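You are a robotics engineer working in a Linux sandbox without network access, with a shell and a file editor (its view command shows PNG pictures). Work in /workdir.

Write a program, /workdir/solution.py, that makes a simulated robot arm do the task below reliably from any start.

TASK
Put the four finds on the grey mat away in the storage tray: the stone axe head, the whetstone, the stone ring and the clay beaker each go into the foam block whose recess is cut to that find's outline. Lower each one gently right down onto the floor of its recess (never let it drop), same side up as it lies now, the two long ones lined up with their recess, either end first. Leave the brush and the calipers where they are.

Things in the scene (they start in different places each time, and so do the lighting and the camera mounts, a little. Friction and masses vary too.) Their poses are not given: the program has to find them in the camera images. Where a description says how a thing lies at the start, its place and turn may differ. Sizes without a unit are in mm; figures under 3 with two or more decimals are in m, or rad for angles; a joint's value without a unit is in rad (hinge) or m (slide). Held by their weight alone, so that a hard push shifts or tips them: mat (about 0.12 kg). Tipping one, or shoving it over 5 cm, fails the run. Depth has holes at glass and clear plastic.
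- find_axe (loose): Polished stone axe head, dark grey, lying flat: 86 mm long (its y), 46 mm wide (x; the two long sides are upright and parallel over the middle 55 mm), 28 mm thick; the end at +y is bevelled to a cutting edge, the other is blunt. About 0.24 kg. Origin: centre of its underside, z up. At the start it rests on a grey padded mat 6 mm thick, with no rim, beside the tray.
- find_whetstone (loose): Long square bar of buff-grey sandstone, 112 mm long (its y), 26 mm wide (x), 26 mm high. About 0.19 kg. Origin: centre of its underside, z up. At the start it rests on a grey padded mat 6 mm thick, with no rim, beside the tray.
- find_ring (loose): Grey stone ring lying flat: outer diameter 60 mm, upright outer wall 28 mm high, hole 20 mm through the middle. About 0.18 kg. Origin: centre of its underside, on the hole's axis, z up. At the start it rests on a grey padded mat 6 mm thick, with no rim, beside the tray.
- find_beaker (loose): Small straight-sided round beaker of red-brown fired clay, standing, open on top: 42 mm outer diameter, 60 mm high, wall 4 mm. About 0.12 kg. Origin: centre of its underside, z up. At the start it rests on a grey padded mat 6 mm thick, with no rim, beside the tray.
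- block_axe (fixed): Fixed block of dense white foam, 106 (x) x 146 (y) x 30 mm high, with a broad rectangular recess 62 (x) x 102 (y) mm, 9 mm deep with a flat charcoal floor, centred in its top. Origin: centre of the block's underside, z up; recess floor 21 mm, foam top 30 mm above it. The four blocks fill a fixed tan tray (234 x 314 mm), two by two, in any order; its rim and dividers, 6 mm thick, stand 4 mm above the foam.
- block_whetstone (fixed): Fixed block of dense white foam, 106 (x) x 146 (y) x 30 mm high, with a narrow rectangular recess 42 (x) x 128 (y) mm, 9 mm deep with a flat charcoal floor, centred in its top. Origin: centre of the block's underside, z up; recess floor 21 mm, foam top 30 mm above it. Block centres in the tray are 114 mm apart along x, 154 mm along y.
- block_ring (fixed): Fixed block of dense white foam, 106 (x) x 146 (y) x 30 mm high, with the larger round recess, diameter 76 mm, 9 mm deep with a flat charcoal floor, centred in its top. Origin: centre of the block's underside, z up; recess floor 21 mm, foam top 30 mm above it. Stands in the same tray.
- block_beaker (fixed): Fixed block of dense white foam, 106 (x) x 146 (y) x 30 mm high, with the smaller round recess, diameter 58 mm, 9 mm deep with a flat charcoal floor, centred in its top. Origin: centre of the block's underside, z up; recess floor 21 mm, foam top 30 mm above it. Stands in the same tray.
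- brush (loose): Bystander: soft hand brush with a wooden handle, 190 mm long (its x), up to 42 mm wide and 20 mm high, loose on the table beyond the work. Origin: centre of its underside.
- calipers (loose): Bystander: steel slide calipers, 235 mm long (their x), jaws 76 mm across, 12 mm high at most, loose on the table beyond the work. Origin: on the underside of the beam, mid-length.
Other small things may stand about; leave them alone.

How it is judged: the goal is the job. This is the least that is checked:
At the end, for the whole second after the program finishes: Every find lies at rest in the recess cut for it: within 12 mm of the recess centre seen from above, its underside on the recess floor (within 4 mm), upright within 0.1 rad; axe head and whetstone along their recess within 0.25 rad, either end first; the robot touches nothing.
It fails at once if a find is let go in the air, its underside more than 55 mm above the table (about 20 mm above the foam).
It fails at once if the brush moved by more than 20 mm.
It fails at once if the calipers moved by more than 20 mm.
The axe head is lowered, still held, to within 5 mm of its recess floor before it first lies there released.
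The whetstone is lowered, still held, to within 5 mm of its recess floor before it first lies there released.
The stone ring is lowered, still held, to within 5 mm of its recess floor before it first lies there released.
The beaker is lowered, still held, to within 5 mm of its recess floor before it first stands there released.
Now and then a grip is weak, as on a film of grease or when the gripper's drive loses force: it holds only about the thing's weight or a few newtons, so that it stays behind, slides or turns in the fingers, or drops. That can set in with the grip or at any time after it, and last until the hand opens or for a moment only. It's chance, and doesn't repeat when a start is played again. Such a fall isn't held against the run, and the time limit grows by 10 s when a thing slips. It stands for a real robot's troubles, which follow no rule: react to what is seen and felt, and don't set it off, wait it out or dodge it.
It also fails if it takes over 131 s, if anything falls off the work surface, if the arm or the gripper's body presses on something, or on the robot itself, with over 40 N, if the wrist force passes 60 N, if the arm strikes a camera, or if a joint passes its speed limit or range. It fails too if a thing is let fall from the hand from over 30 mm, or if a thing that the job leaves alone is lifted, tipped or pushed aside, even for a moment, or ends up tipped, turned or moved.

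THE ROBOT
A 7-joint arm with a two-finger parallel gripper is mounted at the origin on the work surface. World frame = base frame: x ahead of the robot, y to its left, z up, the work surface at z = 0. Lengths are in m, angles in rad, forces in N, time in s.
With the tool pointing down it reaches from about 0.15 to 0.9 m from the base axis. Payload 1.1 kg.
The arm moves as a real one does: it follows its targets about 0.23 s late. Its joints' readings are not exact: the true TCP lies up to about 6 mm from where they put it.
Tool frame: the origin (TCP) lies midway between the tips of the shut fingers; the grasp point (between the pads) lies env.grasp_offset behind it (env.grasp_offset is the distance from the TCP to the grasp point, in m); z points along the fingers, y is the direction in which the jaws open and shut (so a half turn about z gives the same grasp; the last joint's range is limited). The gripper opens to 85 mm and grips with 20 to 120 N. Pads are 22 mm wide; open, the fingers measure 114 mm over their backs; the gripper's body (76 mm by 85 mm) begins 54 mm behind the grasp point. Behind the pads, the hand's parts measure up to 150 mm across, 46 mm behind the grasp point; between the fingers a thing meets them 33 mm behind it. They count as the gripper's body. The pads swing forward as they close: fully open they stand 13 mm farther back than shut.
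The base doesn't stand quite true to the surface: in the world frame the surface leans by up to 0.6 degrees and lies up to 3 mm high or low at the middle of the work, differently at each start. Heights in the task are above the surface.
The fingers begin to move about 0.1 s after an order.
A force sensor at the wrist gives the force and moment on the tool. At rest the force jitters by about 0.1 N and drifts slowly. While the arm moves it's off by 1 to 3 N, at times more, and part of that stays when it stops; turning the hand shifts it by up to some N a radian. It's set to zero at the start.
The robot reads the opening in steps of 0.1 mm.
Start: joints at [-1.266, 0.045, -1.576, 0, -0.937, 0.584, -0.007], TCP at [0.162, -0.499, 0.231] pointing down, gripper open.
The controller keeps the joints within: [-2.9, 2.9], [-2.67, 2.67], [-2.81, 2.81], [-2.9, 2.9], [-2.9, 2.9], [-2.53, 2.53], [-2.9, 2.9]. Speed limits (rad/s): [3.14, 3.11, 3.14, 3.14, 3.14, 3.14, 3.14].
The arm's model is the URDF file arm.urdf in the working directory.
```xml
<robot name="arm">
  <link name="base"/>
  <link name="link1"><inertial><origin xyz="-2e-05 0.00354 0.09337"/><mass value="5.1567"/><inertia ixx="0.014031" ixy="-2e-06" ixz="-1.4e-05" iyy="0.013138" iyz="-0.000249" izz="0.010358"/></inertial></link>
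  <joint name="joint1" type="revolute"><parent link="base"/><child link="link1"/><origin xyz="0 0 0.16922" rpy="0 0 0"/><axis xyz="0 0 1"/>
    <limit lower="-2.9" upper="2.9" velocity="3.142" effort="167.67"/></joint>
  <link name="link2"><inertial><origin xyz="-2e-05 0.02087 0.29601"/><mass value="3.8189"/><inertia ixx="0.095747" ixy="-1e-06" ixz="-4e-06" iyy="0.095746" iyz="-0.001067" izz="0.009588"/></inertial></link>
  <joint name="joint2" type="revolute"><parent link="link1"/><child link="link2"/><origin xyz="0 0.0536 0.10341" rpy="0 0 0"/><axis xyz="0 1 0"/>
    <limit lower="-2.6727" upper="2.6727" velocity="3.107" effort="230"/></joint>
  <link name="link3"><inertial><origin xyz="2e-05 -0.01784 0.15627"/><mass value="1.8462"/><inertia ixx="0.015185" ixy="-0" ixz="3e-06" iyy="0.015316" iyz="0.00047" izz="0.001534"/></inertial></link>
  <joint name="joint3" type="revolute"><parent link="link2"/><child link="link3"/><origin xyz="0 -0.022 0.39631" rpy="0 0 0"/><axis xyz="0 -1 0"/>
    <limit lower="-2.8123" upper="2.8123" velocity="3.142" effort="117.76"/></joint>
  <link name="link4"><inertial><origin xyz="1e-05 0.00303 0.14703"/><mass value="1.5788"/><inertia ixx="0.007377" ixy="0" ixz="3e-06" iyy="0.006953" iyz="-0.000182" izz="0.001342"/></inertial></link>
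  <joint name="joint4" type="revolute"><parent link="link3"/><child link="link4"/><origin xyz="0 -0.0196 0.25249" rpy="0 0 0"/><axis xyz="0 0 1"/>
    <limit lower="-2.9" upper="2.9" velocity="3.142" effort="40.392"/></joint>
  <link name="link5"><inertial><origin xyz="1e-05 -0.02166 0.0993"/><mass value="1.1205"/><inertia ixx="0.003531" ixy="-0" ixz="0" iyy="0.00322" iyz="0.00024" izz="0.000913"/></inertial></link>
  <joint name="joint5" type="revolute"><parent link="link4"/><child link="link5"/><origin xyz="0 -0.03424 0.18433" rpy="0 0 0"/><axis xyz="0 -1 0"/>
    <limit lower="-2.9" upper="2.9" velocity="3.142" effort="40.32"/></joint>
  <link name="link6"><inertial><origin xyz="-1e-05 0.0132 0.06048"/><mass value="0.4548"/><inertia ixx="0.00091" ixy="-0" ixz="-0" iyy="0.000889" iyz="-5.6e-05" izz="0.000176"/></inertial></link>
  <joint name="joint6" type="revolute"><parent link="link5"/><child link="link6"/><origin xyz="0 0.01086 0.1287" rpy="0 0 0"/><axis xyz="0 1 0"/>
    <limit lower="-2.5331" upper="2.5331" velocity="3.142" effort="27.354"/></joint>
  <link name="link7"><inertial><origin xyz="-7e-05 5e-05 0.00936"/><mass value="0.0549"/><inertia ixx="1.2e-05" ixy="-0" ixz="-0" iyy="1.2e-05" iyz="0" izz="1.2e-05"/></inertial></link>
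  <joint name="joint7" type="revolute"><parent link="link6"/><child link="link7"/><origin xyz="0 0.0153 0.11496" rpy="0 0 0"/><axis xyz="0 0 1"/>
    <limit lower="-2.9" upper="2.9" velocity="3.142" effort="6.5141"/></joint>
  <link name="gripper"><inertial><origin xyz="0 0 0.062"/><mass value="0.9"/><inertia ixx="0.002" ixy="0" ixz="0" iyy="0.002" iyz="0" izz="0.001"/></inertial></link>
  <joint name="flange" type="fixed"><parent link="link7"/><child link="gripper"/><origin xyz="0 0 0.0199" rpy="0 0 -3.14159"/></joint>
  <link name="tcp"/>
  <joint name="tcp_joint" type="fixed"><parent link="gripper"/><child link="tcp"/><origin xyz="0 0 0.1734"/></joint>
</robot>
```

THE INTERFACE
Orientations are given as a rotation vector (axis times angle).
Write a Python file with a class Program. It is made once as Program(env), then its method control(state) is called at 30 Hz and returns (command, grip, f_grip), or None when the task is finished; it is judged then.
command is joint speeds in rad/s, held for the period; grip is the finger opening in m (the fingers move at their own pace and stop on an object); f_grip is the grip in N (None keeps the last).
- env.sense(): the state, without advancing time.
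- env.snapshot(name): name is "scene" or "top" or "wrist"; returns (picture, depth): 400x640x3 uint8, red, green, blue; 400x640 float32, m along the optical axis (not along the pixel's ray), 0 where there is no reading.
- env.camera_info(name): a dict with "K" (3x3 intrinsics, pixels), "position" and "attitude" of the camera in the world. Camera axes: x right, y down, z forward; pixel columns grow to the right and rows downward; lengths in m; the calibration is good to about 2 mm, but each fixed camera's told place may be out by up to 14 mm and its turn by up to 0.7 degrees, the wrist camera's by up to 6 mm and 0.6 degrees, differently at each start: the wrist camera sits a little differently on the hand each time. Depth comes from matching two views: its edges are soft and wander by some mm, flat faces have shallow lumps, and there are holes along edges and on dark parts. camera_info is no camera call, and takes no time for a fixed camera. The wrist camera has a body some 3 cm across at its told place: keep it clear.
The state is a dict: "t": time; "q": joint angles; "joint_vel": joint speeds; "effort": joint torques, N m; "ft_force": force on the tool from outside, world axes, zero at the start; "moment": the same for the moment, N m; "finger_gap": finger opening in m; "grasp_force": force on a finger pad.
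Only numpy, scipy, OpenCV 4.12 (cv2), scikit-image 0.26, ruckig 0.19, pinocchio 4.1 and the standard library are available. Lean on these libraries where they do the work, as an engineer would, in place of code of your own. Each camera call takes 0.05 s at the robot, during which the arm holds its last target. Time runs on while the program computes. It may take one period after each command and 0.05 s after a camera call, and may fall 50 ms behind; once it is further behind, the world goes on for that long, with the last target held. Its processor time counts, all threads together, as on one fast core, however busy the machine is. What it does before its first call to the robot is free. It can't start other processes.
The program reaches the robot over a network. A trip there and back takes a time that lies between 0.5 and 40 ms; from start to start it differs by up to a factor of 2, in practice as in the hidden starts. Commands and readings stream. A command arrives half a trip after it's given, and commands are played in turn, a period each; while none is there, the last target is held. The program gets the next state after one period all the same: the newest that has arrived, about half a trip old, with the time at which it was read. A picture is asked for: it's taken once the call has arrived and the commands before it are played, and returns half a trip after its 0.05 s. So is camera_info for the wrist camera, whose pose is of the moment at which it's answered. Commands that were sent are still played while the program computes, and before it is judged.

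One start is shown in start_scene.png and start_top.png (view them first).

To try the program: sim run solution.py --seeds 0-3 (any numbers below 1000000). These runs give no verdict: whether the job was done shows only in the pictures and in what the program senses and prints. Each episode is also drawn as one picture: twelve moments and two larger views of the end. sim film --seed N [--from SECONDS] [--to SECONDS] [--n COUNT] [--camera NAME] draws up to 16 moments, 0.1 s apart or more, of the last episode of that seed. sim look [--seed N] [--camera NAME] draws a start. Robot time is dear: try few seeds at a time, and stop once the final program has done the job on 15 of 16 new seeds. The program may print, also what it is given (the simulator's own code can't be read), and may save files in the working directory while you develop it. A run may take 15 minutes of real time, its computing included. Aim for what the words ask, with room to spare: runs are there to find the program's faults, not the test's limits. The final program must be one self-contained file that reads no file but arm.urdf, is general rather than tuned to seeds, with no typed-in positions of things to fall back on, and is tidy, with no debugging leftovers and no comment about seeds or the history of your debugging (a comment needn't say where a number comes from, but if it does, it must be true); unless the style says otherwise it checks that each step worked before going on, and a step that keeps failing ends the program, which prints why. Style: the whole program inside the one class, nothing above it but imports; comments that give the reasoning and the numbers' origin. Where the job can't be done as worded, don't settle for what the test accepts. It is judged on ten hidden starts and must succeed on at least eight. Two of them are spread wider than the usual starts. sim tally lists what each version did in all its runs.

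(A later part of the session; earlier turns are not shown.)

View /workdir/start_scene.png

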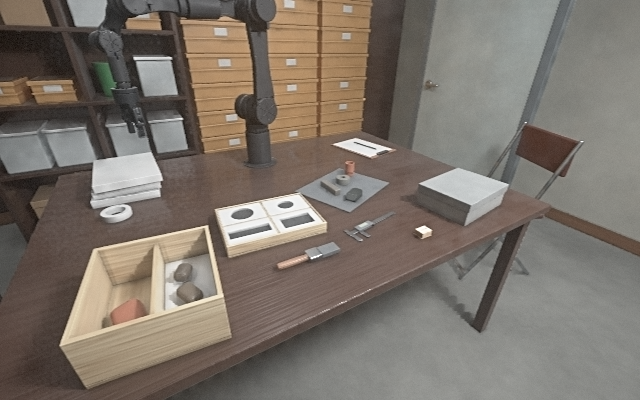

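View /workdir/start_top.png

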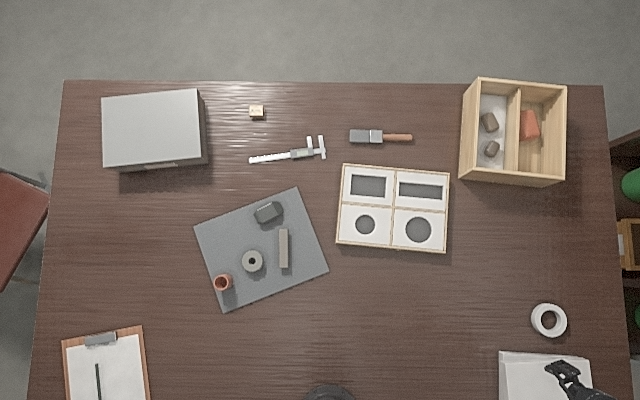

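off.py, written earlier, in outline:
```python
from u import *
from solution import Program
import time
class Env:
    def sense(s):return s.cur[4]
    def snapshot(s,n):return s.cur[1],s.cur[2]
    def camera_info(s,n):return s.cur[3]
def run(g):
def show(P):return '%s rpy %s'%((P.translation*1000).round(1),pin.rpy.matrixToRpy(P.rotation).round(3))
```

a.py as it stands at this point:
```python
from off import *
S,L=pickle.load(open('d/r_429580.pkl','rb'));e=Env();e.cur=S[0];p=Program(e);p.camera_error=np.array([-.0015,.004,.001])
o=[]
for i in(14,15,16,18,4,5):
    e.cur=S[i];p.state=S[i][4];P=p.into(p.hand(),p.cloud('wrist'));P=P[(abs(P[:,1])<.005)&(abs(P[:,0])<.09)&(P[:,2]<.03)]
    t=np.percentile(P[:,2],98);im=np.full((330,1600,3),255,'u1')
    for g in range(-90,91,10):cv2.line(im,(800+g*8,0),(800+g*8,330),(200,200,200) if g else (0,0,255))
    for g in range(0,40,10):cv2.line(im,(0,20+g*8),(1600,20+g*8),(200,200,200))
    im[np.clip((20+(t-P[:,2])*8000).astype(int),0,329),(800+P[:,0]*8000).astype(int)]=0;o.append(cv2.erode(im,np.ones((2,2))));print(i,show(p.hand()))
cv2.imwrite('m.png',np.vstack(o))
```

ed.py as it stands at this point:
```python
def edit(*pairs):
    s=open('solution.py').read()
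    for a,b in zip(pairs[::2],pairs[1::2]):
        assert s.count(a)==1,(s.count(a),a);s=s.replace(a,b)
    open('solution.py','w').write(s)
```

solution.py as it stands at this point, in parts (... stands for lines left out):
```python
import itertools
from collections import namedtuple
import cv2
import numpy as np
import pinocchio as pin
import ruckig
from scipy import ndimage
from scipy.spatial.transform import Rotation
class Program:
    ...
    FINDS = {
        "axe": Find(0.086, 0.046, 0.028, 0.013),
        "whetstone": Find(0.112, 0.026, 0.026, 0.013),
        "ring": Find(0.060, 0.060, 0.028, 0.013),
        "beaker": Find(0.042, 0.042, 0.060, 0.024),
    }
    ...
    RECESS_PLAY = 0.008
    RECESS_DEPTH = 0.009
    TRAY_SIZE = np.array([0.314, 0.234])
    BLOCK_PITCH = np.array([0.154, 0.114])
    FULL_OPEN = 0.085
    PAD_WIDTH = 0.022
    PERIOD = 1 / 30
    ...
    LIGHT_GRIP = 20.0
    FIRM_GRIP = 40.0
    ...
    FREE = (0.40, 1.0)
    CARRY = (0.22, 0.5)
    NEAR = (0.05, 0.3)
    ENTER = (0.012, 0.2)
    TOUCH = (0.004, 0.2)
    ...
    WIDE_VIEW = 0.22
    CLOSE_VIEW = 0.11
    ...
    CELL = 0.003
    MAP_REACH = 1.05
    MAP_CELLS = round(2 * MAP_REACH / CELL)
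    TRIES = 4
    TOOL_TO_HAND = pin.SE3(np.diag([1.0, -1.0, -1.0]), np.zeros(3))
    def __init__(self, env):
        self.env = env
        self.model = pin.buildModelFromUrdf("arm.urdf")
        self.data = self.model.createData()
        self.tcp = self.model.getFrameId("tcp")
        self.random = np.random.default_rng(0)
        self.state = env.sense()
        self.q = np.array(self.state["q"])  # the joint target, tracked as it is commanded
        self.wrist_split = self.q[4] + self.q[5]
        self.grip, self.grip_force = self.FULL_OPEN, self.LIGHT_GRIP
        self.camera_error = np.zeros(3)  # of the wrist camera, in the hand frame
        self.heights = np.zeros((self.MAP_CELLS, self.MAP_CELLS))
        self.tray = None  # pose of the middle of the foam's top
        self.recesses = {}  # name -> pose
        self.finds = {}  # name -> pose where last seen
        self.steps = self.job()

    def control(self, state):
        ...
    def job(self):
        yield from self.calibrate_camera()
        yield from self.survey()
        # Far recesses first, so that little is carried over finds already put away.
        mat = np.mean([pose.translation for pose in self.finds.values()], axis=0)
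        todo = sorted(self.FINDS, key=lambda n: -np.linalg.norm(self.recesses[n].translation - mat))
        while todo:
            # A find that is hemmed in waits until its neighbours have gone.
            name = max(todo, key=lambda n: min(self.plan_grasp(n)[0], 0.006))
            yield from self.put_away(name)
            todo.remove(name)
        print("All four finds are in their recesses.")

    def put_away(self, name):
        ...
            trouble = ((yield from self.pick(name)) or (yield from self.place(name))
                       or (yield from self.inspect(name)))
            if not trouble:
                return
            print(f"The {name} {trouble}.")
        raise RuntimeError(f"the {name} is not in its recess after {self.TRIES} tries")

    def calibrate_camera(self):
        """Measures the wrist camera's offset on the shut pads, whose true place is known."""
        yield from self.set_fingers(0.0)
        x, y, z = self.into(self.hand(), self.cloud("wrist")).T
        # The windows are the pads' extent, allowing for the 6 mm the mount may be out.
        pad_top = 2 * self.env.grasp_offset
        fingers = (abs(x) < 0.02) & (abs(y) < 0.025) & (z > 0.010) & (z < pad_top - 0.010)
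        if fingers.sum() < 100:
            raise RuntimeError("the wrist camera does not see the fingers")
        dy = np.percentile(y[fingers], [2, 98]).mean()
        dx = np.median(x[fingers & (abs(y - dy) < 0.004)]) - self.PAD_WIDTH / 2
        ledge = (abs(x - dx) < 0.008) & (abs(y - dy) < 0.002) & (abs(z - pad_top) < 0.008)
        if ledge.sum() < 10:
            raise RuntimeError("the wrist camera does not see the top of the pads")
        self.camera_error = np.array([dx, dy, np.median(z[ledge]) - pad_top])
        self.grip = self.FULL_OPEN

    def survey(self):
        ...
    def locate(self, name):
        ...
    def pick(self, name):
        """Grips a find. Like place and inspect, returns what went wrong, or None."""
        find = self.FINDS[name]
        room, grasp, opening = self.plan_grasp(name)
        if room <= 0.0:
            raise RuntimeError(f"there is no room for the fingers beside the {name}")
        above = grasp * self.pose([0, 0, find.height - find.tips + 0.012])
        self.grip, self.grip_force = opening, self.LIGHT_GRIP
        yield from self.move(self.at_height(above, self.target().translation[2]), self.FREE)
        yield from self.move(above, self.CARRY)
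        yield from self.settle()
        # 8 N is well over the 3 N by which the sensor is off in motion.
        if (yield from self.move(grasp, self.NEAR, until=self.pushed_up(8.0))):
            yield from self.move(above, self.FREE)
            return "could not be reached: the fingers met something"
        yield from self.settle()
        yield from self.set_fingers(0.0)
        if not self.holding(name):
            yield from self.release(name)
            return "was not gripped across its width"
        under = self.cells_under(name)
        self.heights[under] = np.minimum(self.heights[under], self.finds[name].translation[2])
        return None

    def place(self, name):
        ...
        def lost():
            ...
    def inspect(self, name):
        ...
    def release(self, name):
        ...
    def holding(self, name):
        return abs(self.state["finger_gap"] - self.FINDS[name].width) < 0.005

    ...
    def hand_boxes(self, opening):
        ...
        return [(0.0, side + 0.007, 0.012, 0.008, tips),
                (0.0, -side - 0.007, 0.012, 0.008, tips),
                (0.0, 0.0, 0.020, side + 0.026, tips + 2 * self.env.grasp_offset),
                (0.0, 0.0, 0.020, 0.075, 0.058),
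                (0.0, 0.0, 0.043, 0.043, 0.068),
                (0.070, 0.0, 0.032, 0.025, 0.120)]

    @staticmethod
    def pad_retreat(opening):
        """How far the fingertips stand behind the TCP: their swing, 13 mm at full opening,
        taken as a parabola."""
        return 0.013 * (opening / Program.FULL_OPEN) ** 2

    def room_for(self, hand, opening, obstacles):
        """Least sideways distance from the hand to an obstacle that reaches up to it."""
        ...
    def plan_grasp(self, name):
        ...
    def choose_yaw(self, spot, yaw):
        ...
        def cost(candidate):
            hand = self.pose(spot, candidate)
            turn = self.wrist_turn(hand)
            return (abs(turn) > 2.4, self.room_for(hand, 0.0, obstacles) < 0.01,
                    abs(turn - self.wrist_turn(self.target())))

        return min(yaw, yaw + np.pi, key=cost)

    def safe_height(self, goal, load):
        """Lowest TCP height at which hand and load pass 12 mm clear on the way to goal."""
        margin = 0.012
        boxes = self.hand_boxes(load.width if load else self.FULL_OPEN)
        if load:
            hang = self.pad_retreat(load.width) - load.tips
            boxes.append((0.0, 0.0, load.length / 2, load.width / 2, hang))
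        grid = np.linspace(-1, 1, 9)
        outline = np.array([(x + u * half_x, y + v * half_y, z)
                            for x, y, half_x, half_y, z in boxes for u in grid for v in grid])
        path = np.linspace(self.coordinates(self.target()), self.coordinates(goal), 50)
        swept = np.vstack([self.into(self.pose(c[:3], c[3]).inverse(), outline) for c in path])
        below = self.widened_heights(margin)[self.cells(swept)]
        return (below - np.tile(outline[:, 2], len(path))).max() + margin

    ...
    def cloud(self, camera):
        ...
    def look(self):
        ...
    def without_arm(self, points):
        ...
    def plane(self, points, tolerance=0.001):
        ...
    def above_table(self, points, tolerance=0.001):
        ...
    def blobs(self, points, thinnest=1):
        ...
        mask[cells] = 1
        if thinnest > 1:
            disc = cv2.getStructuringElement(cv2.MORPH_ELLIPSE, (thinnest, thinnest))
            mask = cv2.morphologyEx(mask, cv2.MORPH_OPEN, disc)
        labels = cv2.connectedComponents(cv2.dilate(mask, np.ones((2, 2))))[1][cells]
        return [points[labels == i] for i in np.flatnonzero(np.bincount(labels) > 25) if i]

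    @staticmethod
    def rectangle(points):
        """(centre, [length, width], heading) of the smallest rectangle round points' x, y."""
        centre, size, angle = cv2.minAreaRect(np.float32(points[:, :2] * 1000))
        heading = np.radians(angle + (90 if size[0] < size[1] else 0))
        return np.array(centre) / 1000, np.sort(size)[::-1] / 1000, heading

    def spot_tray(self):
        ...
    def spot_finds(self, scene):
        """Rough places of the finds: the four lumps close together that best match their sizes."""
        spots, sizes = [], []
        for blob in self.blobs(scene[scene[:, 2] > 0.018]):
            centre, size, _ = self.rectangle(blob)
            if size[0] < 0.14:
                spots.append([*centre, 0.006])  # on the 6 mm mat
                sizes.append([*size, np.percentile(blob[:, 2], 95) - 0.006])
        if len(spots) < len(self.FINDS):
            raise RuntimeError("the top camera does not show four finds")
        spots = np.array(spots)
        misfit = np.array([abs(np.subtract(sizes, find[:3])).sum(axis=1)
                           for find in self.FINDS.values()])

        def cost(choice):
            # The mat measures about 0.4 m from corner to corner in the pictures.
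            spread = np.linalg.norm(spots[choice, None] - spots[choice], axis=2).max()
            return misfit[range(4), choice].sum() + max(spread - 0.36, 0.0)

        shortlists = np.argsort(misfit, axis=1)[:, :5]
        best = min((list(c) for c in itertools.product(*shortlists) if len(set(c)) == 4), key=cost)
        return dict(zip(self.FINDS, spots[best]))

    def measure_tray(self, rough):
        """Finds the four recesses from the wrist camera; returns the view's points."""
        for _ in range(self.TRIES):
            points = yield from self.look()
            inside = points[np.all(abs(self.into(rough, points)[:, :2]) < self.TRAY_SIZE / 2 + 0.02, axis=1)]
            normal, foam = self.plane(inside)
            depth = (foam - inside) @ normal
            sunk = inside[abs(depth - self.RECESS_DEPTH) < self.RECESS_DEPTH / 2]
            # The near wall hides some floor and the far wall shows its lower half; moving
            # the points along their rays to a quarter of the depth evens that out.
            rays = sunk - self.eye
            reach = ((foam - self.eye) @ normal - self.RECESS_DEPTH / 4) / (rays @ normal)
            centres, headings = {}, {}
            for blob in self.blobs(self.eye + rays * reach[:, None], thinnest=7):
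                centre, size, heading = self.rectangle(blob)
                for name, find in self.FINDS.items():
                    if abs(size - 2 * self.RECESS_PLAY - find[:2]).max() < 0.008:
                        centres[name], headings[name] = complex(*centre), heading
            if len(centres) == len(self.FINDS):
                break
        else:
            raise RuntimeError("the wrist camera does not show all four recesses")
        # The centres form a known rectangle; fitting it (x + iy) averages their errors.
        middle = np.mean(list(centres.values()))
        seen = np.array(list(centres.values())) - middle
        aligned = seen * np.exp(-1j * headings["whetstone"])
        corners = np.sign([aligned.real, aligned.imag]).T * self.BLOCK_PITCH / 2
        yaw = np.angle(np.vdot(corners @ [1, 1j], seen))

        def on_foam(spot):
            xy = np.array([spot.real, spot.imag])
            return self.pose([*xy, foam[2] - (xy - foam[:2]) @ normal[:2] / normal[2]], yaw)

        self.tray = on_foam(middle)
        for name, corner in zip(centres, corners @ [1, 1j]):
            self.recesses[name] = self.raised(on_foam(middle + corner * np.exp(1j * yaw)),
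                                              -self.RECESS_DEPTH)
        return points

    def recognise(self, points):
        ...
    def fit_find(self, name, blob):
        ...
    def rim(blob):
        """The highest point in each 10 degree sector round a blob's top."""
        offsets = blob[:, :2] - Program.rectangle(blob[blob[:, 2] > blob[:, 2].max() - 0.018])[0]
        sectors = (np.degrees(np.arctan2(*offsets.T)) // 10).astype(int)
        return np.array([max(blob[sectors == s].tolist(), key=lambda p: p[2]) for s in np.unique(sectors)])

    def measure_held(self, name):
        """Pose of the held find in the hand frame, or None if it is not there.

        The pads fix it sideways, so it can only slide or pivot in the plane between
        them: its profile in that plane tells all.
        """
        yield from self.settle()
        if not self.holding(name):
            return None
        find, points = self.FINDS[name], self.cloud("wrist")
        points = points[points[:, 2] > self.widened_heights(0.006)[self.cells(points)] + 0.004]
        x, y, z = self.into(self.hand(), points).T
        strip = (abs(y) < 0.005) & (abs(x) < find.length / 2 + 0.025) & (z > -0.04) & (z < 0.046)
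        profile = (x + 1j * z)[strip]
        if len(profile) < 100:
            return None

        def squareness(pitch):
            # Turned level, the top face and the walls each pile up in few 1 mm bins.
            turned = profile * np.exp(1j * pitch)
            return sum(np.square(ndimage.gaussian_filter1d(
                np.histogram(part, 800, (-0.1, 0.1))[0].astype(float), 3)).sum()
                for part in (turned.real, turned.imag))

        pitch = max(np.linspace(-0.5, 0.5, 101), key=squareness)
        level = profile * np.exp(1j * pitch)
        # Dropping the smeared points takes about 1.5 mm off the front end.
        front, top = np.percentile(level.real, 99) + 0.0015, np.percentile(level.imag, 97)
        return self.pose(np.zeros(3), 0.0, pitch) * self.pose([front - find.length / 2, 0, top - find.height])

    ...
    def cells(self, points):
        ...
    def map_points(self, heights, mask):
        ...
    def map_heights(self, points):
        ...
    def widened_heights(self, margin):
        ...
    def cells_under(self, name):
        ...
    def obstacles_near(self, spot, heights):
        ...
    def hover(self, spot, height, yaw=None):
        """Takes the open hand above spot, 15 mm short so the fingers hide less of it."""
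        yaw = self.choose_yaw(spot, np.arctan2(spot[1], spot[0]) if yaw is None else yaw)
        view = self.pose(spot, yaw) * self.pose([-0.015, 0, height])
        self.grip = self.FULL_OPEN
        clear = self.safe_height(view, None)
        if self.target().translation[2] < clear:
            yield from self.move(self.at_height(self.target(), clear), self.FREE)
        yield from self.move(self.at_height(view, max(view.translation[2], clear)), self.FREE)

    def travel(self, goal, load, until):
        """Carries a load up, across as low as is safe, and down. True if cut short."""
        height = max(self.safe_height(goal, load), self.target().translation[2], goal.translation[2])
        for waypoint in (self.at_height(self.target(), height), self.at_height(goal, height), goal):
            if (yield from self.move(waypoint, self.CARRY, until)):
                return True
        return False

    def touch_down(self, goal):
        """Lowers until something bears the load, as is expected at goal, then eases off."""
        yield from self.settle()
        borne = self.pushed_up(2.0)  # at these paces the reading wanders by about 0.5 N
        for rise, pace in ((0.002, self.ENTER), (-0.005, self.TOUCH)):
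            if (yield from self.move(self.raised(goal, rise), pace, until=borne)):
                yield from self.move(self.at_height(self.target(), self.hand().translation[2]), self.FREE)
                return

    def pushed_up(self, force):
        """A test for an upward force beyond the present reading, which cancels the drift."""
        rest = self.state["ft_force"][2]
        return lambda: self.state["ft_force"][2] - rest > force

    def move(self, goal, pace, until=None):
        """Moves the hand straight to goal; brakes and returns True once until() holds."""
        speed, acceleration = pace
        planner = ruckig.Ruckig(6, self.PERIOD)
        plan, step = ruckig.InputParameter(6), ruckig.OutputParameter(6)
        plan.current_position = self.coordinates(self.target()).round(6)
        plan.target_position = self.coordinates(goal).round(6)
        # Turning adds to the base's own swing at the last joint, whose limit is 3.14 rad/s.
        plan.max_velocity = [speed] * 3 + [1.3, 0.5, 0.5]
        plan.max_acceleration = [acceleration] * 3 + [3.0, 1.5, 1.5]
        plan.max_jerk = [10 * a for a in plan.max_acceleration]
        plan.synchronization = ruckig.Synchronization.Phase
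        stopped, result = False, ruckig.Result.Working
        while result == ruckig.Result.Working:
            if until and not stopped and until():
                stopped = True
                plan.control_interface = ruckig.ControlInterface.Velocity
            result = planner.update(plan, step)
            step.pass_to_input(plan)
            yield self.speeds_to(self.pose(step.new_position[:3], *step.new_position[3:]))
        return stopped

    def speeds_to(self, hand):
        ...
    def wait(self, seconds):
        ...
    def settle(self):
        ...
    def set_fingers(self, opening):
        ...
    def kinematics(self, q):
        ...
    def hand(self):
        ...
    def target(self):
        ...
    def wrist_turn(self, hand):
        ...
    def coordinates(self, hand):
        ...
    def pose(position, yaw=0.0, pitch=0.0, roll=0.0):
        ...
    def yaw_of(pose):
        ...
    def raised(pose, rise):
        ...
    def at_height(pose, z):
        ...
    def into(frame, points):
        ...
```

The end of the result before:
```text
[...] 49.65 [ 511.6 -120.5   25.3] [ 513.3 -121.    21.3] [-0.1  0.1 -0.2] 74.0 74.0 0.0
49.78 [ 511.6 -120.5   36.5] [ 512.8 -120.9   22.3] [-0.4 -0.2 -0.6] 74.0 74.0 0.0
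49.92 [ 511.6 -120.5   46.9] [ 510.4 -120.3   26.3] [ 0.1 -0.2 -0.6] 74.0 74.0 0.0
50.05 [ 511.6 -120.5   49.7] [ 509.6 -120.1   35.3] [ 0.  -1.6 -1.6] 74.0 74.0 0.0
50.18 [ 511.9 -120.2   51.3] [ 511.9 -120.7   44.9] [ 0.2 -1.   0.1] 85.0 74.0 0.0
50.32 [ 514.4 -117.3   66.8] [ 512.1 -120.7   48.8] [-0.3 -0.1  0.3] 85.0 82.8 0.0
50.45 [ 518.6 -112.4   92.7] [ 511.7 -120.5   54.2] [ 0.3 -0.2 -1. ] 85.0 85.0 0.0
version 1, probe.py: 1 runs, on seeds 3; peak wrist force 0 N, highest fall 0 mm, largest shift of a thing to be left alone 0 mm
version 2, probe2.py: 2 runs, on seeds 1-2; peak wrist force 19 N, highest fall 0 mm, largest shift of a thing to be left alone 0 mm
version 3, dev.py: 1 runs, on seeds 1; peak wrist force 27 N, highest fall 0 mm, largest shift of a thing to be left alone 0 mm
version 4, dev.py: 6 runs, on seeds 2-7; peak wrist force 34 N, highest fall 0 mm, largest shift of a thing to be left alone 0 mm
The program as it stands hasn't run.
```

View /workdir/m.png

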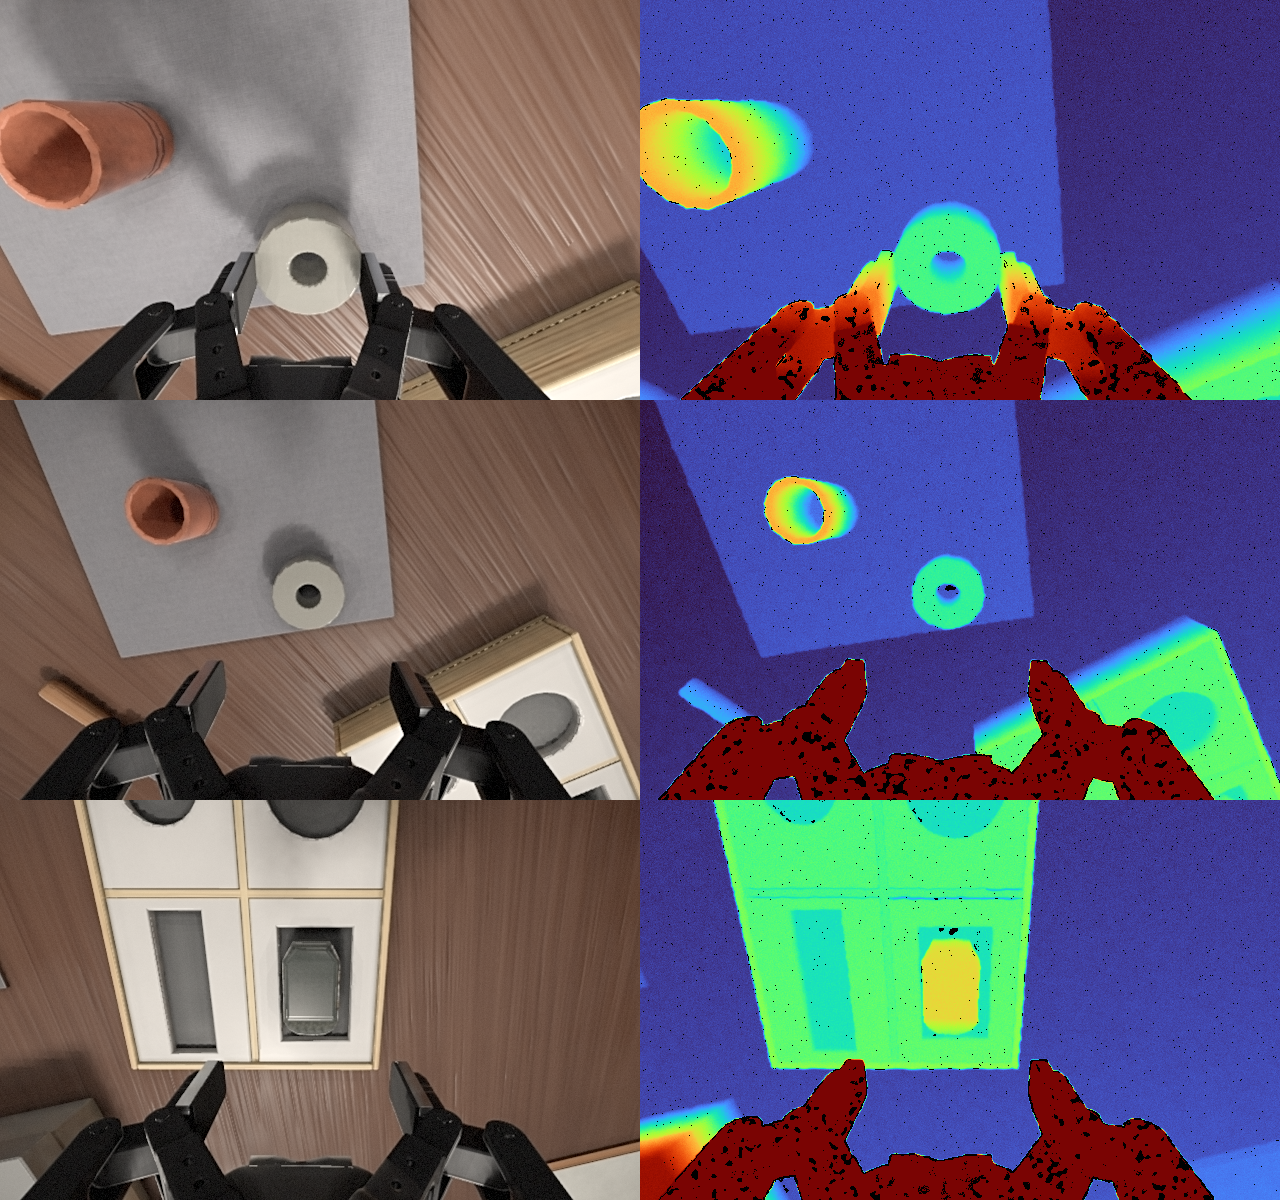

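```bash
cd /workdir; cat > a.py <<'E'
from off import *
o=[]
for fn,ce,I in(('436110',[-.0036,-.0006,-.001],(4,6,8)),('465942',[.0008,-.002,.004],(18,)),('409077',[.0007,.0018,.0011],(6,8))):
  S,L=pickle.load(open(f'd/r_{fn}.pkl','rb'));e=Env();e.cur=S[0];p=Program(e);p.camera_error=np.array(ce)
  for i in I:
    e.cur=S[i];p.state=S[i][4];P=p.into(p.hand(),p.cloud('wrist'));P=P[(abs(P[:,1])<.005)&(abs(P[:,0])<.09)&(P[:,2]<.03)]
    t=np.percentile(P[:,2],98);im=np.full((270,1600,3),255,'u1')
    for g in range(-90,91,10):cv2.line(im,(800+g*8,0),(800+g*8,330),(200,200,200) if g else (0,0,255))
    for g in range(0,40,10):cv2.line(im,(0,20+g*8),(1600,20+g*8),(200,200,200))
    im[np.clip((20+(t-P[:,2])*8000).astype(int),0,269),(800+P[:,0]*8000).astype(int)]=0;o.append(cv2.erode(im,np.ones((2,2))));print(i,show(p.hand()))
cv2.imwrite('m.png',np.vstack(o))
E
python a.py; grep -n "def place" -A62 solution.py
```

View /workdir/m.png

```text
4 [ 510.2 -323.9  110.5] rpy [ 0.001 -0.001 -1.295]
6 [453.6 268.7  49.6] rpy [ 0.002  0.001 -1.704]
8 [455.8 283.2 134.4] rpy [ 0.    -0.    -1.704]
18 [497.2 167.9 137.3] rpy [ 0.    -0.    -1.615]
6 [ 575.5 -344.9   46.3] rpy [ 0.001 -0.001 -1.653]
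8 [ 577.  -327.4  130.5] rpy [ 0.    -0.    -1.653]
208:    def place(self, name):
209-        """Carries the gripped find to its recess and releases it on the floor."""
210-        find, source = self.FINDS[name], self.finds[name]
211-        grasp = self.target()
212-
213-        def lost():
214-            return not self.holding(name)
215-
216-        # A short lift shows whether the grip holds while a fall would still be harmless.
217-        yield from self.move(self.raised(grasp, 0.018), self.NEAR, until=lost)
218-        self.grip_force = self.FIRM_GRIP
219-        held = yield from self.measure_held(name)
220-        if held is None or held.translation[2] < (grasp.inverse() * source).translation[2] - 0.004:
221-            if not lost():
222-                yield from self.touch_down(grasp)
223-            yield from self.release(name)
224-            return "slipped as it was lifted"
225-
226-        # Round finds go in with the jaws along the block, where the rim is farthest.
227-        recess = self.recesses[name]
228-        yaw = self.yaw_of(recess) + (np.pi / 2 if find.length == find.width else 0.0)
229-        seat = self.pose(recess.translation, self.choose_yaw(recess.translation, yaw))
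230-        entry = self.RECESS_DEPTH + 0.006
231-        if not (yield from self.travel(self.raised(seat, entry) * self.pose(-held.translation),
232-                                       load=find, until=lost)):
233-            # Should it land on the recess's edge, half the play to one side frees it.
234-            for nudge in ([0, 0, 0], [1, 0, 0], [-1, 0, 0], [0, 1, 0], [0, -1, 0]):
235-                held = yield from self.measure_held(name)
236-                if held is None:
237-                    break
238-                goal = seat * self.pose(np.multiply(nudge, self.RECESS_PLAY / 2)) * held.inverse()
239-                yield from self.move(self.raised(goal, entry), self.NEAR)
240-                yield from self.touch_down(goal)
241-                held = yield from self.measure_held(name)
242-                if held is None:
243-                    break
244-                if (self.hand() * held).translation[2] - seat.translation[2] < 0.004:
245-                    self.finds[name] = self.hand() * held
246-                    yield from self.release(name)
247-                    return None
248-                yield from self.move(self.raised(goal, entry), self.NEAR)
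249-
250-        # Whatever is still in the fingers is set down before they open.
251-        trouble = "fell from the fingers" if lost() else "would not go down into its recess"
252-        if not lost():
253-            yield from self.touch_down(self.at_height(self.target(), seat.translation[2]))
254-        self.finds[name] = self.pose([*self.hand().translation[:2], seat.translation[2]],
255-                                     self.yaw_of(self.hand()))
256-        yield from self.release(name)
257-        return trouble
258-
259-    def inspect(self, name):
260-        """Checks that a released find lies level, down in its recess and along it."""
261-        points = yield from self.locate(name)
262-        recess, find = self.recesses[name], self.FINDS[name]
263-        lying = recess.inverse() * self.finds[name]
264-        # Depth is taken from the foam in the same picture, so the arm's errors drop out.
265-        around = self.into(recess, points) - [0, 0, self.RECESS_DEPTH]
266-        foam = around[np.all(abs(around) < [*self.BLOCK_PITCH / 2, 0.005], axis=1), 2]
267-        # Each limit is a little inside the task's (12 mm, 4 mm, 0.1 rad, 0.25 rad).
268-        if (np.linalg.norm(lying.translation[:2]) < 0.010
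269-                and abs(lying.translation[2] - np.median(foam)) < 0.0035
270-                and lying.rotation[2, 2] > np.cos(0.08)
```

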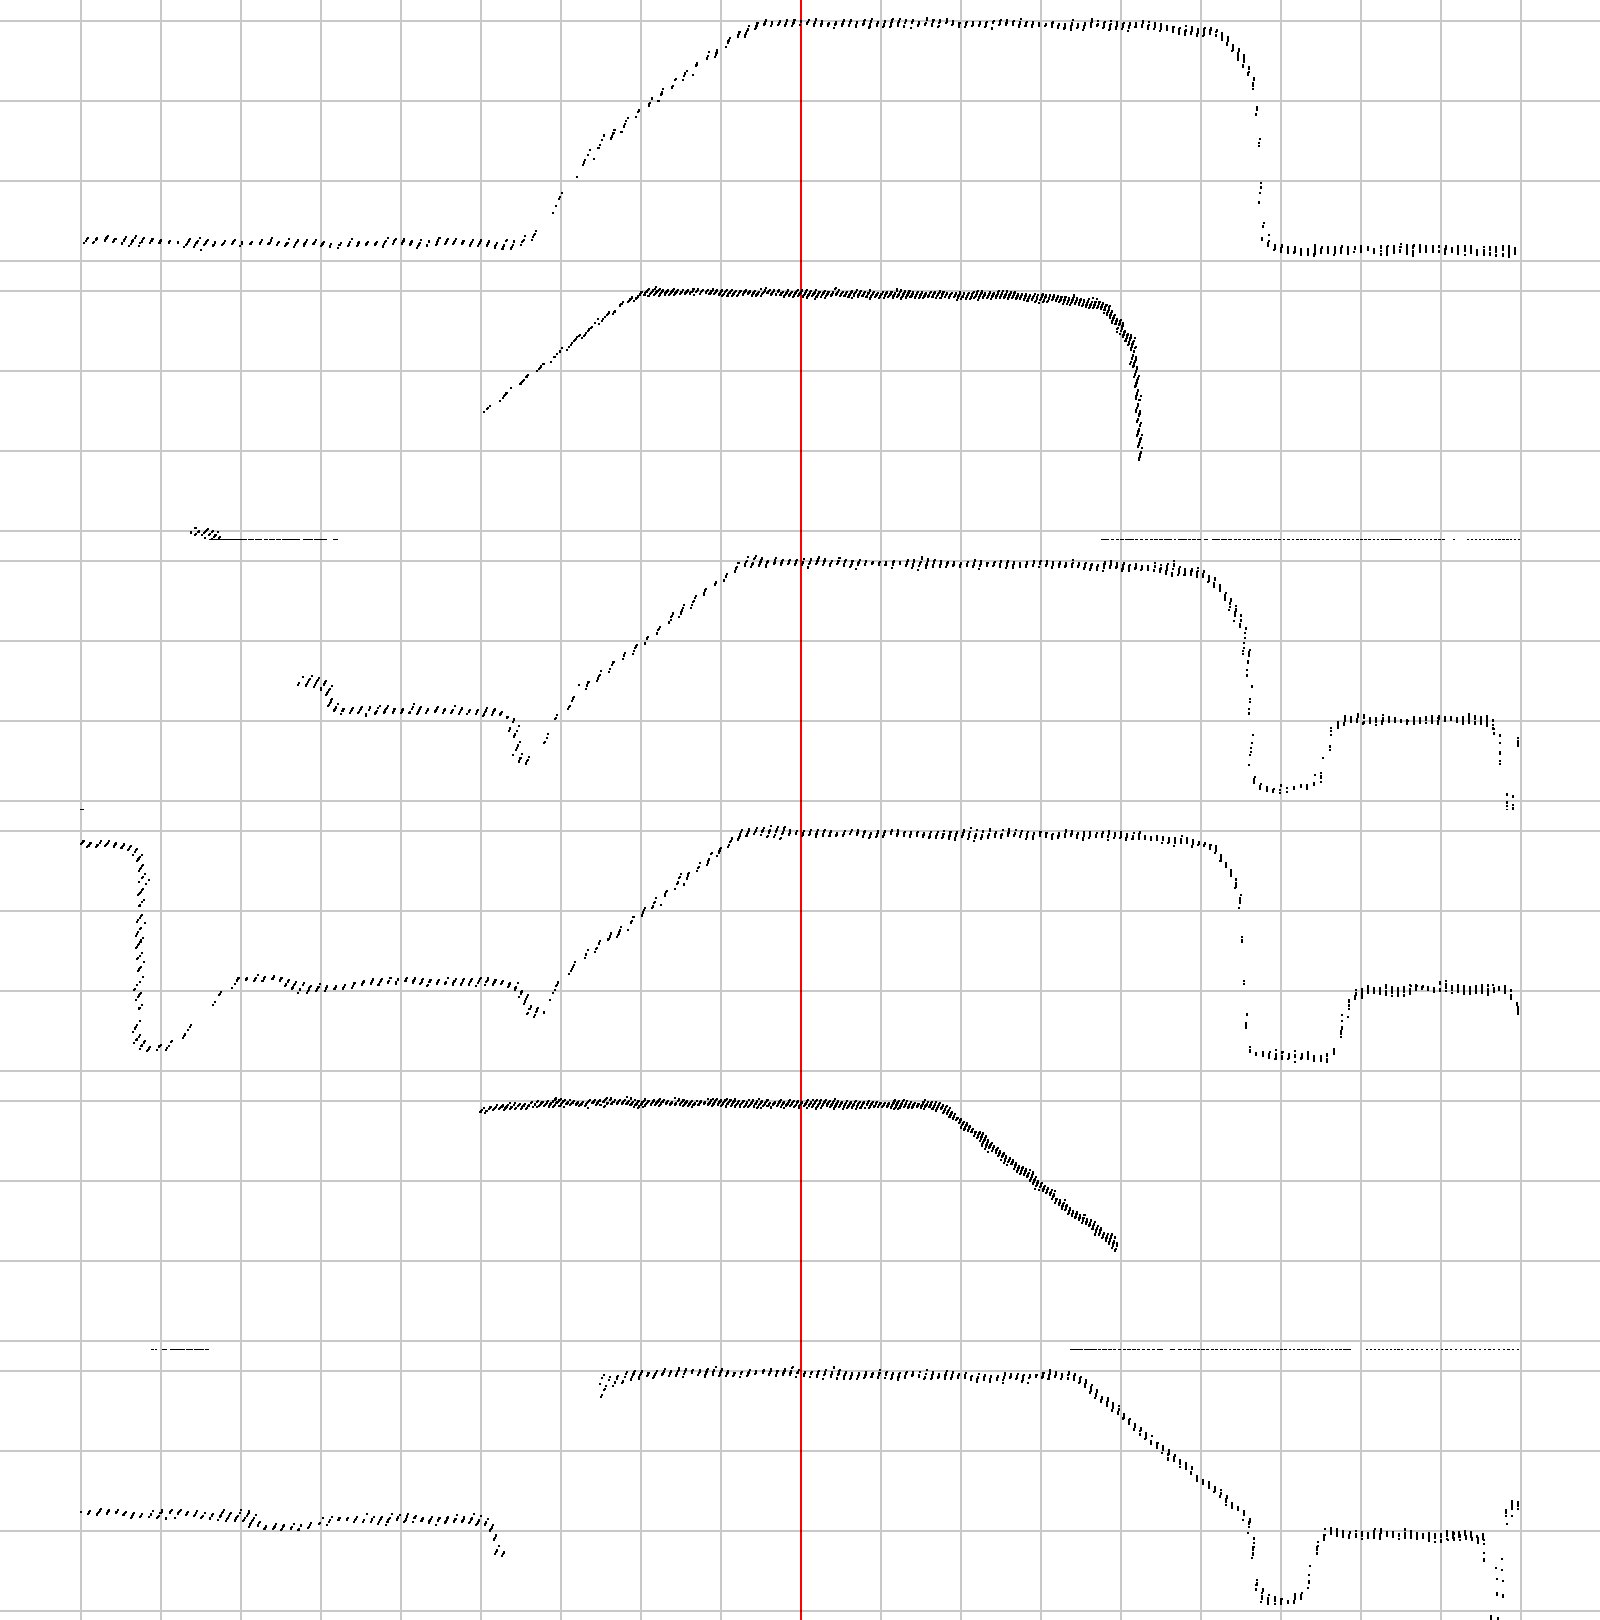

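```bash
cd /workdir; python - <<'E'
from ed import edit
s=open('solution.py').read()
def between(a,b): return s[s.index(a):s.index(b)]
edit(between('    def place(self','    def inspect(self'),'''    def lift(self, name):
        """Tries the grip with a short lift, while a fall would still be harmless."""
        source, grasp = self.finds[name], self.target()
        yield from self.move(self.raised(grasp, 0.018), self.NEAR)
        self.grip_force = self.FIRM_GRIP
        held = yield from self.measure_held(name)
        # 4 mm is a third of the height over which the pads hold a stone.
        if held is not None and (grasp * held).translation[2] > source.translation[2] - 0.004:
            return None
        if self.holding(name):
            sag = 0.0 if held is None else source.translation[2] - (grasp * held).translation[2]
            yield from self.touch_down(self.raised(grasp, sag))
        yield from self.release(name)
        return "slipped as it was lifted"

    def place(self, name):
        """Carries the held find to its recess and releases it on the floor.

        It may slide in the fingers at any time, so it is measured before every move,
        and where it then is decides the move.
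        """
        find, recess = self.FINDS[name], self.recesses[name]
        # Round finds go in with the jaws along the block, where the rim is farthest.
        yaw = self.yaw_of(recess) + (np.pi / 2 if find.length == find.width else 0.0)
        seat = self.pose(recess.translation, self.choose_yaw(recess.translation, yaw))
        # Should it land on the recess's edge, half the play to one side frees it.
        aims = [seat * self.pose(np.array([x, y, 0]) * self.RECESS_PLAY / 2)
                for x, y in ((0, 0), (1, 0), (-1, 0), (0, 1), (0, -1))]
        for _ in range(len(aims) + self.TRIES):
            held = yield from self.measure_held(name)
            if held is None:
                break
            self.finds[name] = self.hand() * held
            x, y, z = (seat.inverse() * self.finds[name]).translation
            if np.hypot(x, y) > 2 * self.RECESS_PLAY:
                yield from self.carry(seat * self.pose(-held.translation), find, held)
            elif z < self.RECESS_DEPTH / 2:
                yield from self.release(name)
                return None
            elif not aims:
                break
            elif (yield from self.lower(aims[0] * held.inverse())):
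                aims.pop(0)

        trouble = "fell from the fingers"
        if self.holding(name):
            # It is set down on whatever is beneath it before the fingers open.
            trouble = "would not go down into its recess"
            yield from self.touch_down(self.at_height(self.target(), 0.0))
        self.finds[name] = self.at_height(self.hand(), seat.translation[2])
        yield from self.release(name)
        return trouble

''',
between('    def travel(self','    def touch_down(self'),'''    def carry(self, goal, find, held):
        """Takes the held find to above goal, as low as is safe; stops if the grip fades."""
        height = max(self.safe_height(goal, find, held), self.target().translation[2])
        fading = self.grip_fades()
        for waypoint in (self.target(), goal):
            if (yield from self.move(self.at_height(waypoint, height), self.CARRY, until=fading)):
                return

    def lower(self, goal):
        """Lines up 6 mm above the foam and touches down; False if the grip faded before."""
        entry = self.raised(goal, self.RECESS_DEPTH + 0.006)
        if self.target().translation[2] < entry.translation[2]:
            yield from self.move(self.at_height(self.target(), entry.translation[2]), self.NEAR)
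        if (yield from self.move(entry, self.NEAR, until=self.grip_fades())):
            return False
        yield from self.touch_down(goal)
        return True

''',
'''        for rise, pace in ((0.002, self.ENTER), (-0.005, self.TOUCH)):''',
'''        for rise, pace in ((0.003, self.ENTER), (-0.005, self.TOUCH)):''',
'''    def move(self, goal''','''    def grip_fades(self):
        """A test for the pad force falling by a quarter; in a sound grip it is steady."""
        squeeze = self.state["grasp_force"]
        return lambda: self.state["grasp_force"] < 0.75 * squeeze

    def move(self, goal''',
'''        # Dropping the smeared points takes about 1.5 mm off the front end.
        front, top = np.percentile(level.real, 99) + 0.0015,''','''        front, top = np.percentile(level.real, 99),''',
between('    def safe_height','        path = np.linspace(self.coord'),'''    def safe_height(self, goal, find=None, held=None):
        """Lowest TCP height at which hand and held find pass 12 mm clear on the way to goal."""
        margin = 0.012
        grid = list(itertools.product(np.linspace(-1, 1, 9), repeat=2))
        boxes = self.hand_boxes(find.width if find else self.FULL_OPEN)
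        outline = [(x + u * half_x, y + v * half_y, z)
                   for x, y, half_x, half_y, z in boxes for u, v in grid]
        if find:
            outline += [held.act(np.array([u * find.length, v * find.width, 0]) / 2)
                        for u, v in grid]
        outline = np.array(outline)
''',
'self.safe_height(view, None)','self.safe_height(view)',
'''        return abs(self.state["finger_gap"] - self.FINDS[name].width) < 0.005''',
'''        """Whether the gap fits the find; held by the very tips, it reads some mm less."""
        return -0.010 < self.state["finger_gap"] - self.FINDS[name].width < 0.005''',
between('        while todo:','    def calibrate_camera'),'''        failures = dict.fromkeys(self.FINDS, 0)
        while todo:
            # A find that is hemmed in (under 6 mm of room) waits for its neighbours to go.
            name = max(todo, key=lambda n: min(self.plan_grasp(n)[0], 0.006))
            trouble = yield from self.put_away(name)
            if trouble:
                print(f"The {name} {trouble}.")
                failures[name] += 1
                if failures[name] == self.TRIES:
                    raise RuntimeError(f"the {name} is not in its recess after {self.TRIES} tries")
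                continue
            todo.remove(name)
            if not todo and any(failures.values()):
                # A mishap may have knocked one of the others out of place.
                for other in self.FINDS:
                    if other != name and (yield from self.inspect(other)):
                        todo.append(other)
        print("All four finds are in their recesses.")

    def put_away(self, name):
        """One try at one find. Like each of its steps, returns what went wrong, or None."""
        yield from self.locate(name)
        for step in (self.pick, self.lift, self.place, self.inspect):
            trouble = yield from step(name)
            if trouble:
                return trouble
        return None

''',
'"""Grips a find. Like place and inspect, returns what went wrong, or None."""','"""Brings the fingers down either side of a find and shuts them on it."""',
'raise RuntimeError(f"there is no room for the fingers beside the {name}")','return "has no room beside it for the fingers"',
'''        self.heights = np.zeros((self''','''        self.eye = None  # the camera's place for the latest picture
        self.heights = np.zeros((self''',
'''    @staticmethod
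    def pad_retreat(opening):
        """How far the fingertips stand behind the TCP: their swing, 13 mm at full opening,
        taken as a parabola."""
        return 0.013 * (opening / Program.FULL_OPEN) ** 2''','''    def pad_retreat(self, opening):
        """How far the fingertips stand behind the TCP: a parabola to the task's 13 mm."""
        return 0.013 * (opening / self.FULL_OPEN) ** 2''',
'''    @staticmethod
    def rim(blob):''','''    def rim(self, blob):''','Program.rectangle(','self.rectangle(')
E
cat > drop.py <<'E'

Logged=Program
class Program(Logged):
    # development only: lets two finds go during a low carry, to exercise the recovery
    dropped=();shut_at=None
    def carry(s,goal,find,held):
        reach=s.random.choice([.012,.035,.06,.2]) if 0 else [.02,.045,.2,.07][(len(s.dropped)+int(abs(s.tray.translation[0])*1e4))%4]
        for v in super().carry(goal,find,held):
            h=s.hand()
            if len(s.dropped)<2 and find not in s.dropped and np.linalg.norm((h.translation-goal.translation)[:2])<reach and (h*held).translation[2]-s.tray.translation[2]<.03:
                s.dropped+=(find,);s.want=True;s.say('DROP',find,reach)
            yield v
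        if getattr(s,'want',0):
            s.want=False
            d=s.random.normal(size=2);d*=reach/np.linalg.norm(d)
            if reach>.1:d=s.src[:2]-goal.translation[:2];d*=.62
            t=s.target();t.translation[:2]=goal.translation[:2]+d
            yield from s.move(t*s.pose([0,0,0],.4),s.CARRY)
            yield from s.move(s.at_height(s.target(),s.tray.translation[2]+.007-held.translation[2]-(.02 if reach>.1 and s.safe_height(s.target(),find,held)<.04 else 0)),s.NEAR,until=s.pushed_up(4));yield from s.settle()
            yield from s.set_fingers(find.width+.01);yield from s.move(s.raised(s.target(),.05),s.CARRY);yield from s.set_fingers(0)
    def pick(s,n):
        s.src=s.finds[n].translation.copy();s.say('PICK',n,_show(s.finds[n]),'room %.3f'%s.plan_grasp(n)[0]);return (yield from super().pick(n))
E
cat solution.py hooks.py drop.py > dev.py; sim run dev.py --seeds 8-11 | grep -v "  held"
```

```text
seed 8: stopped at 106.27 s: the program stopped with an error, or used up its computing time (106.27 s, 1.79 s of it while the program computed)
  peaks (forces smoothed over 0.04 s; joint_speed as a share of its limit): {'wrist_N': 9.69, 'joint_speed': 0.4}
  printed:
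    Traceback (most recent call last):
      File "/workdir/dev.py", line 823, in control
        fn='/workdir/d/r_%d.pkl'%(s.env.S[1][3]['position'][0]*1e6);print(fn,s.camera_error);pickle.dump((s.env.S,s.L),open(fn,'wb'))
                                                                                             ~~~~~~~~~~~^^^^^^^^^^^^^^^^^^^^^^^^^^^^^
    OSError: [Errno 27] File too large
    8.7 #4 PICK whetstone [ 619.  -259.4    0.4] rpy [ 0.    -0.     0.799] room 0.021
    15.9 #6 DROP Find(length=0.112, width=0.026, height=0.026, tips=0.013) 0.2
    The whetstone fell from the fingers.
    23.4 #7 PICK whetstone [539.8 -75.8  -1.1] rpy [0.051 0.059 2.085] room 0.032
    37.0 #12 INSP whetstone [ 0.2 -2.4  0.8] rpy [ 0.     0.    -0.005]
    40.0 #13 PICK beaker [ 571.7 -410.7    0.9] rpy [ 0.    -0.     3.025] room 0.029
    48.9 #15 DROP Find(length=0.042, width=0.042, height=0.06, tips=0.024) 0.07
    The beaker fell from the fingers.
    55.5 #16 PICK beaker [536.  297.   33.9] rpy [ 0.099 -0.08   0.847] room inf
    68.1 #21 INSP beaker [ 0.3 -2.3  0.4] rpy [ 0.     0.    -1.635]
    70.8 #22 PICK axe [ 478.2 -313.     1.7] rpy [ 0.    -0.     0.638] room 0.084
    84.6 #27 INSP axe [ 2.1 -2.5  0.2] rpy [ 0.     0.    -0.009]
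    86.6 #28 PICK ring [ 553.7 -198.5    1.2] rpy [ 0.   -0.    0.51] room inf
    100.1 #33 INSP ring [-0.7 -1.6 -0.1] rpy [ 0.     0.    -1.584]
    102.7 #34 INSP axe [ 2.2 -2.1 -0. ] rpy [ 0.     0.    -0.018]
    104.5 #35 INSP whetstone [ 0.8 -2.7  0.5] rpy [ 0.     0.    -0.007]
    106.1 #36 INSP beaker [ 1.1 -2.8  0.1] rpy [ 0.    -0.     0.125]
    All four finds are in their recesses.
    /workdir/d/r_459830.pkl [-0.0007  0.0024  0.0008]
seed 9: stopped at 103.92 s: the program stopped with an error, or used up its computing time (103.92 s, 1.57 s of it while the program computed)
  peaks (forces smoothed over 0.04 s; joint_speed as a share of its limit): {'wrist_N': 11.41, 'joint_speed': 0.54}
  printed:
    Traceback (most recent call last):
      File "/workdir/dev.py", line 823, in control
        fn='/workdir/d/r_%d.pkl'%(s.env.S[1][3]['position'][0]*1e6);print(fn,s.camera_error);pickle.dump((s.env.S,s.L),open(fn,'wb'))
                                                                                             ~~~~~~~~~~~^^^^^^^^^^^^^^^^^^^^^^^^^^^^^
    OSError: [Errno 27] File too large
    7.3 #4 PICK beaker [524.6 228.    0.9] rpy [ 0.    -0.     3.103] room 0.066
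    15.2 #6 DROP Find(length=0.042, width=0.042, height=0.06, tips=0.024) 0.07
    The beaker fell from the fingers.
    21.8 #7 PICK beaker [ 688.1 -270.8   34.7] rpy [ 0.    -0.     3.114] room 0.028
    34.2 #12 INSP beaker [-1.3 -1.9 -0.9] rpy [ 0.    0.   -1.61]
    36.9 #13 PICK axe [393.  276.4   2.2] rpy [ 0.    -0.     1.562] room 0.055
    45.0 #15 DROP Find(length=0.086, width=0.046, height=0.028, tips=0.013) 0.02
    The axe fell from the fingers.
    53.5 #16 PICK axe [ 528.5 -230.8   29.6] rpy [-0.199  0.057  1.915] room 0.016
    65.9 #21 INSP axe [-0.5 -0.9  0.5] rpy [ 0.   -0.    0.01]
    68.7 #22 PICK whetstone [493.6 362.    0.4] rpy [ 0.    -0.     0.096] room inf
    82.9 #27 INSP whetstone [-0.9 -1.4 -0.3] rpy [ 0.    -0.     0.002]
    84.8 #28 PICK ring [437.6 121.9   2.7] rpy [ 0.    -0.     3.012] room inf
    97.8 #33 INSP ring [-1.  -2.7  1.3] rpy [ 0.     0.    -1.633]
    100.4 #34 INSP axe [-0.7 -1.1  0.1] rpy [ 0.     0.    -0.003]
    102.1 #35 INSP whetstone [-0.8 -1.9 -0.7] rpy [ 0.    -0.     0.001]
    103.8 #36 INSP beaker [-1.6 -0.6 -1.2] rpy [ 0.    0.   -0.67]
    All four finds are in their recesses.
    /workdir/d/r_447372.pkl [ 0.0009 -0.0021  0.0012]
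seed 10: ran (65.41 s, 1.49 s of it while the program computed)
  peaks (forces smoothed over 0.04 s; joint_speed as a share of its limit): {'wrist_N': 12.45, 'joint_speed': 0.4}
  printed:
    8.8 #4 PICK whetstone [ 536.6 -153.9    3.1] rpy [ 0.    -0.     0.819] room 0.017
    23.9 #9 INSP whetstone [ 1.3 -0.4 -0.7] rpy [ 0.    -0.     0.003]
    26.7 #10 PICK ring [ 471.  -295.5    3.4] rpy [ 0.    -0.     0.389] room inf
    42.7 #15 INSP ring [ 1.7 -2.5 -0.8] rpy [ 0.    -0.     1.681]
    45.0 #16 PICK beaker [524.8 -65.4   4.2] rpy [ 0.    -0.     2.113] room 0.022
    52.0 #18 DROP Find(length=0.042, width=0.042, height=0.06, tips=0.024) 0.02
    The beaker fell from the fingers.
    Stopped: the beaker is nowhere to be seen the right way up
    /workdir/d/r_469475.pkl [-0.0027  0.0037 -0.0029]
seed 11: stopped at 101.85 s: the program stopped with an error, or used up its computing time (101.85 s, 1.77 s of it while the program computed)
  peaks (forces smoothed over 0.04 s; joint_speed as a share of its limit): {'wrist_N': 13.91, 'joint_speed': 0.65}
  printed:
    Traceback (most recent call last):
      File "/workdir/dev.py", line 823, in control
        fn='/workdir/d/r_%d.pkl'%(s.env.S[1][3]['position'][0]*1e6);print(fn,s.camera_error);pickle.dump((s.env.S,s.L),open(fn,'wb'))
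                                                                                             ~~~~~~~~~~~^^^^^^^^^^^^^^^^^^^^^^^^^^^^^
    OSError: [Errno 27] File too large
    8.3 #4 PICK whetstone [ 533.7 -206.6   -0.4] rpy [ 0.    -0.     1.488] room 0.061
    15.3 #6 DROP Find(length=0.112, width=0.026, height=0.026, tips=0.013) 0.07
    The whetstone fell from the fingers.
    21.3 #7 PICK whetstone [549.1 101.3  28.9] rpy [ 0.    -0.     1.823] room inf
    33.2 #12 INSP whetstone [ 0.3 -1.   0. ] rpy [ 0.     0.    -0.005]
    35.9 #13 PICK axe [ 397.7 -297.4   -0.1] rpy [ 0.     0.    -0.002] room 0.036
    50.7 #18 INSP axe [-0.2 -2.   0.4] rpy [ 0.     0.    -0.006]
    53.6 #19 PICK ring [ 433.7 -413.6   -0.3] rpy [ 0.    -0.     2.572] room inf
    62.7 #22 DROP Find(length=0.06, width=0.06, height=0.028, tips=0.013) 0.02
    The ring fell from the fingers.
    68.8 #23 PICK ring [543.5  26.3  24.7] rpy [ 0.059 -0.133  0.996] room 0.020
    80.3 #27 INSP ring [-0.4 -2.4 -0.9] rpy [ 0.    -0.     1.111]
    82.3 #28 PICK beaker [ 385.1 -181.3    0.1] rpy [ 0.   -0.    0.02] room inf
    95.8 #33 INSP beaker [ 0.4 -1.3 -0.5] rpy [ 0.     0.    -1.289]
    98.4 #34 INSP axe [-0.2 -2.4  0.1] rpy [ 0.  0. -0.]
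    100.1 #35 INSP whetstone [ 0.4 -2.  -0.3] rpy [ 0.     0.    -0.007]
    101.7 #36 INSP ring [ 0.2 -2.4 -1.2] rpy [ 0.     0.    -0.747]
    All four finds are in their recesses.
    /workdir/d/r_421881.pkl [-0.0039 -0.0018 -0.002 ]
seed 8 drawn, picture: /workdir/pics/film_14_8.png
seed 9 drawn, picture: /workdir/pics/film_14_9.png
seed 10 drawn, picture: /workdir/pics/film_14_10.png
seed 11 drawn, picture: /workdir/pics/film_14_11.png
4 run
```

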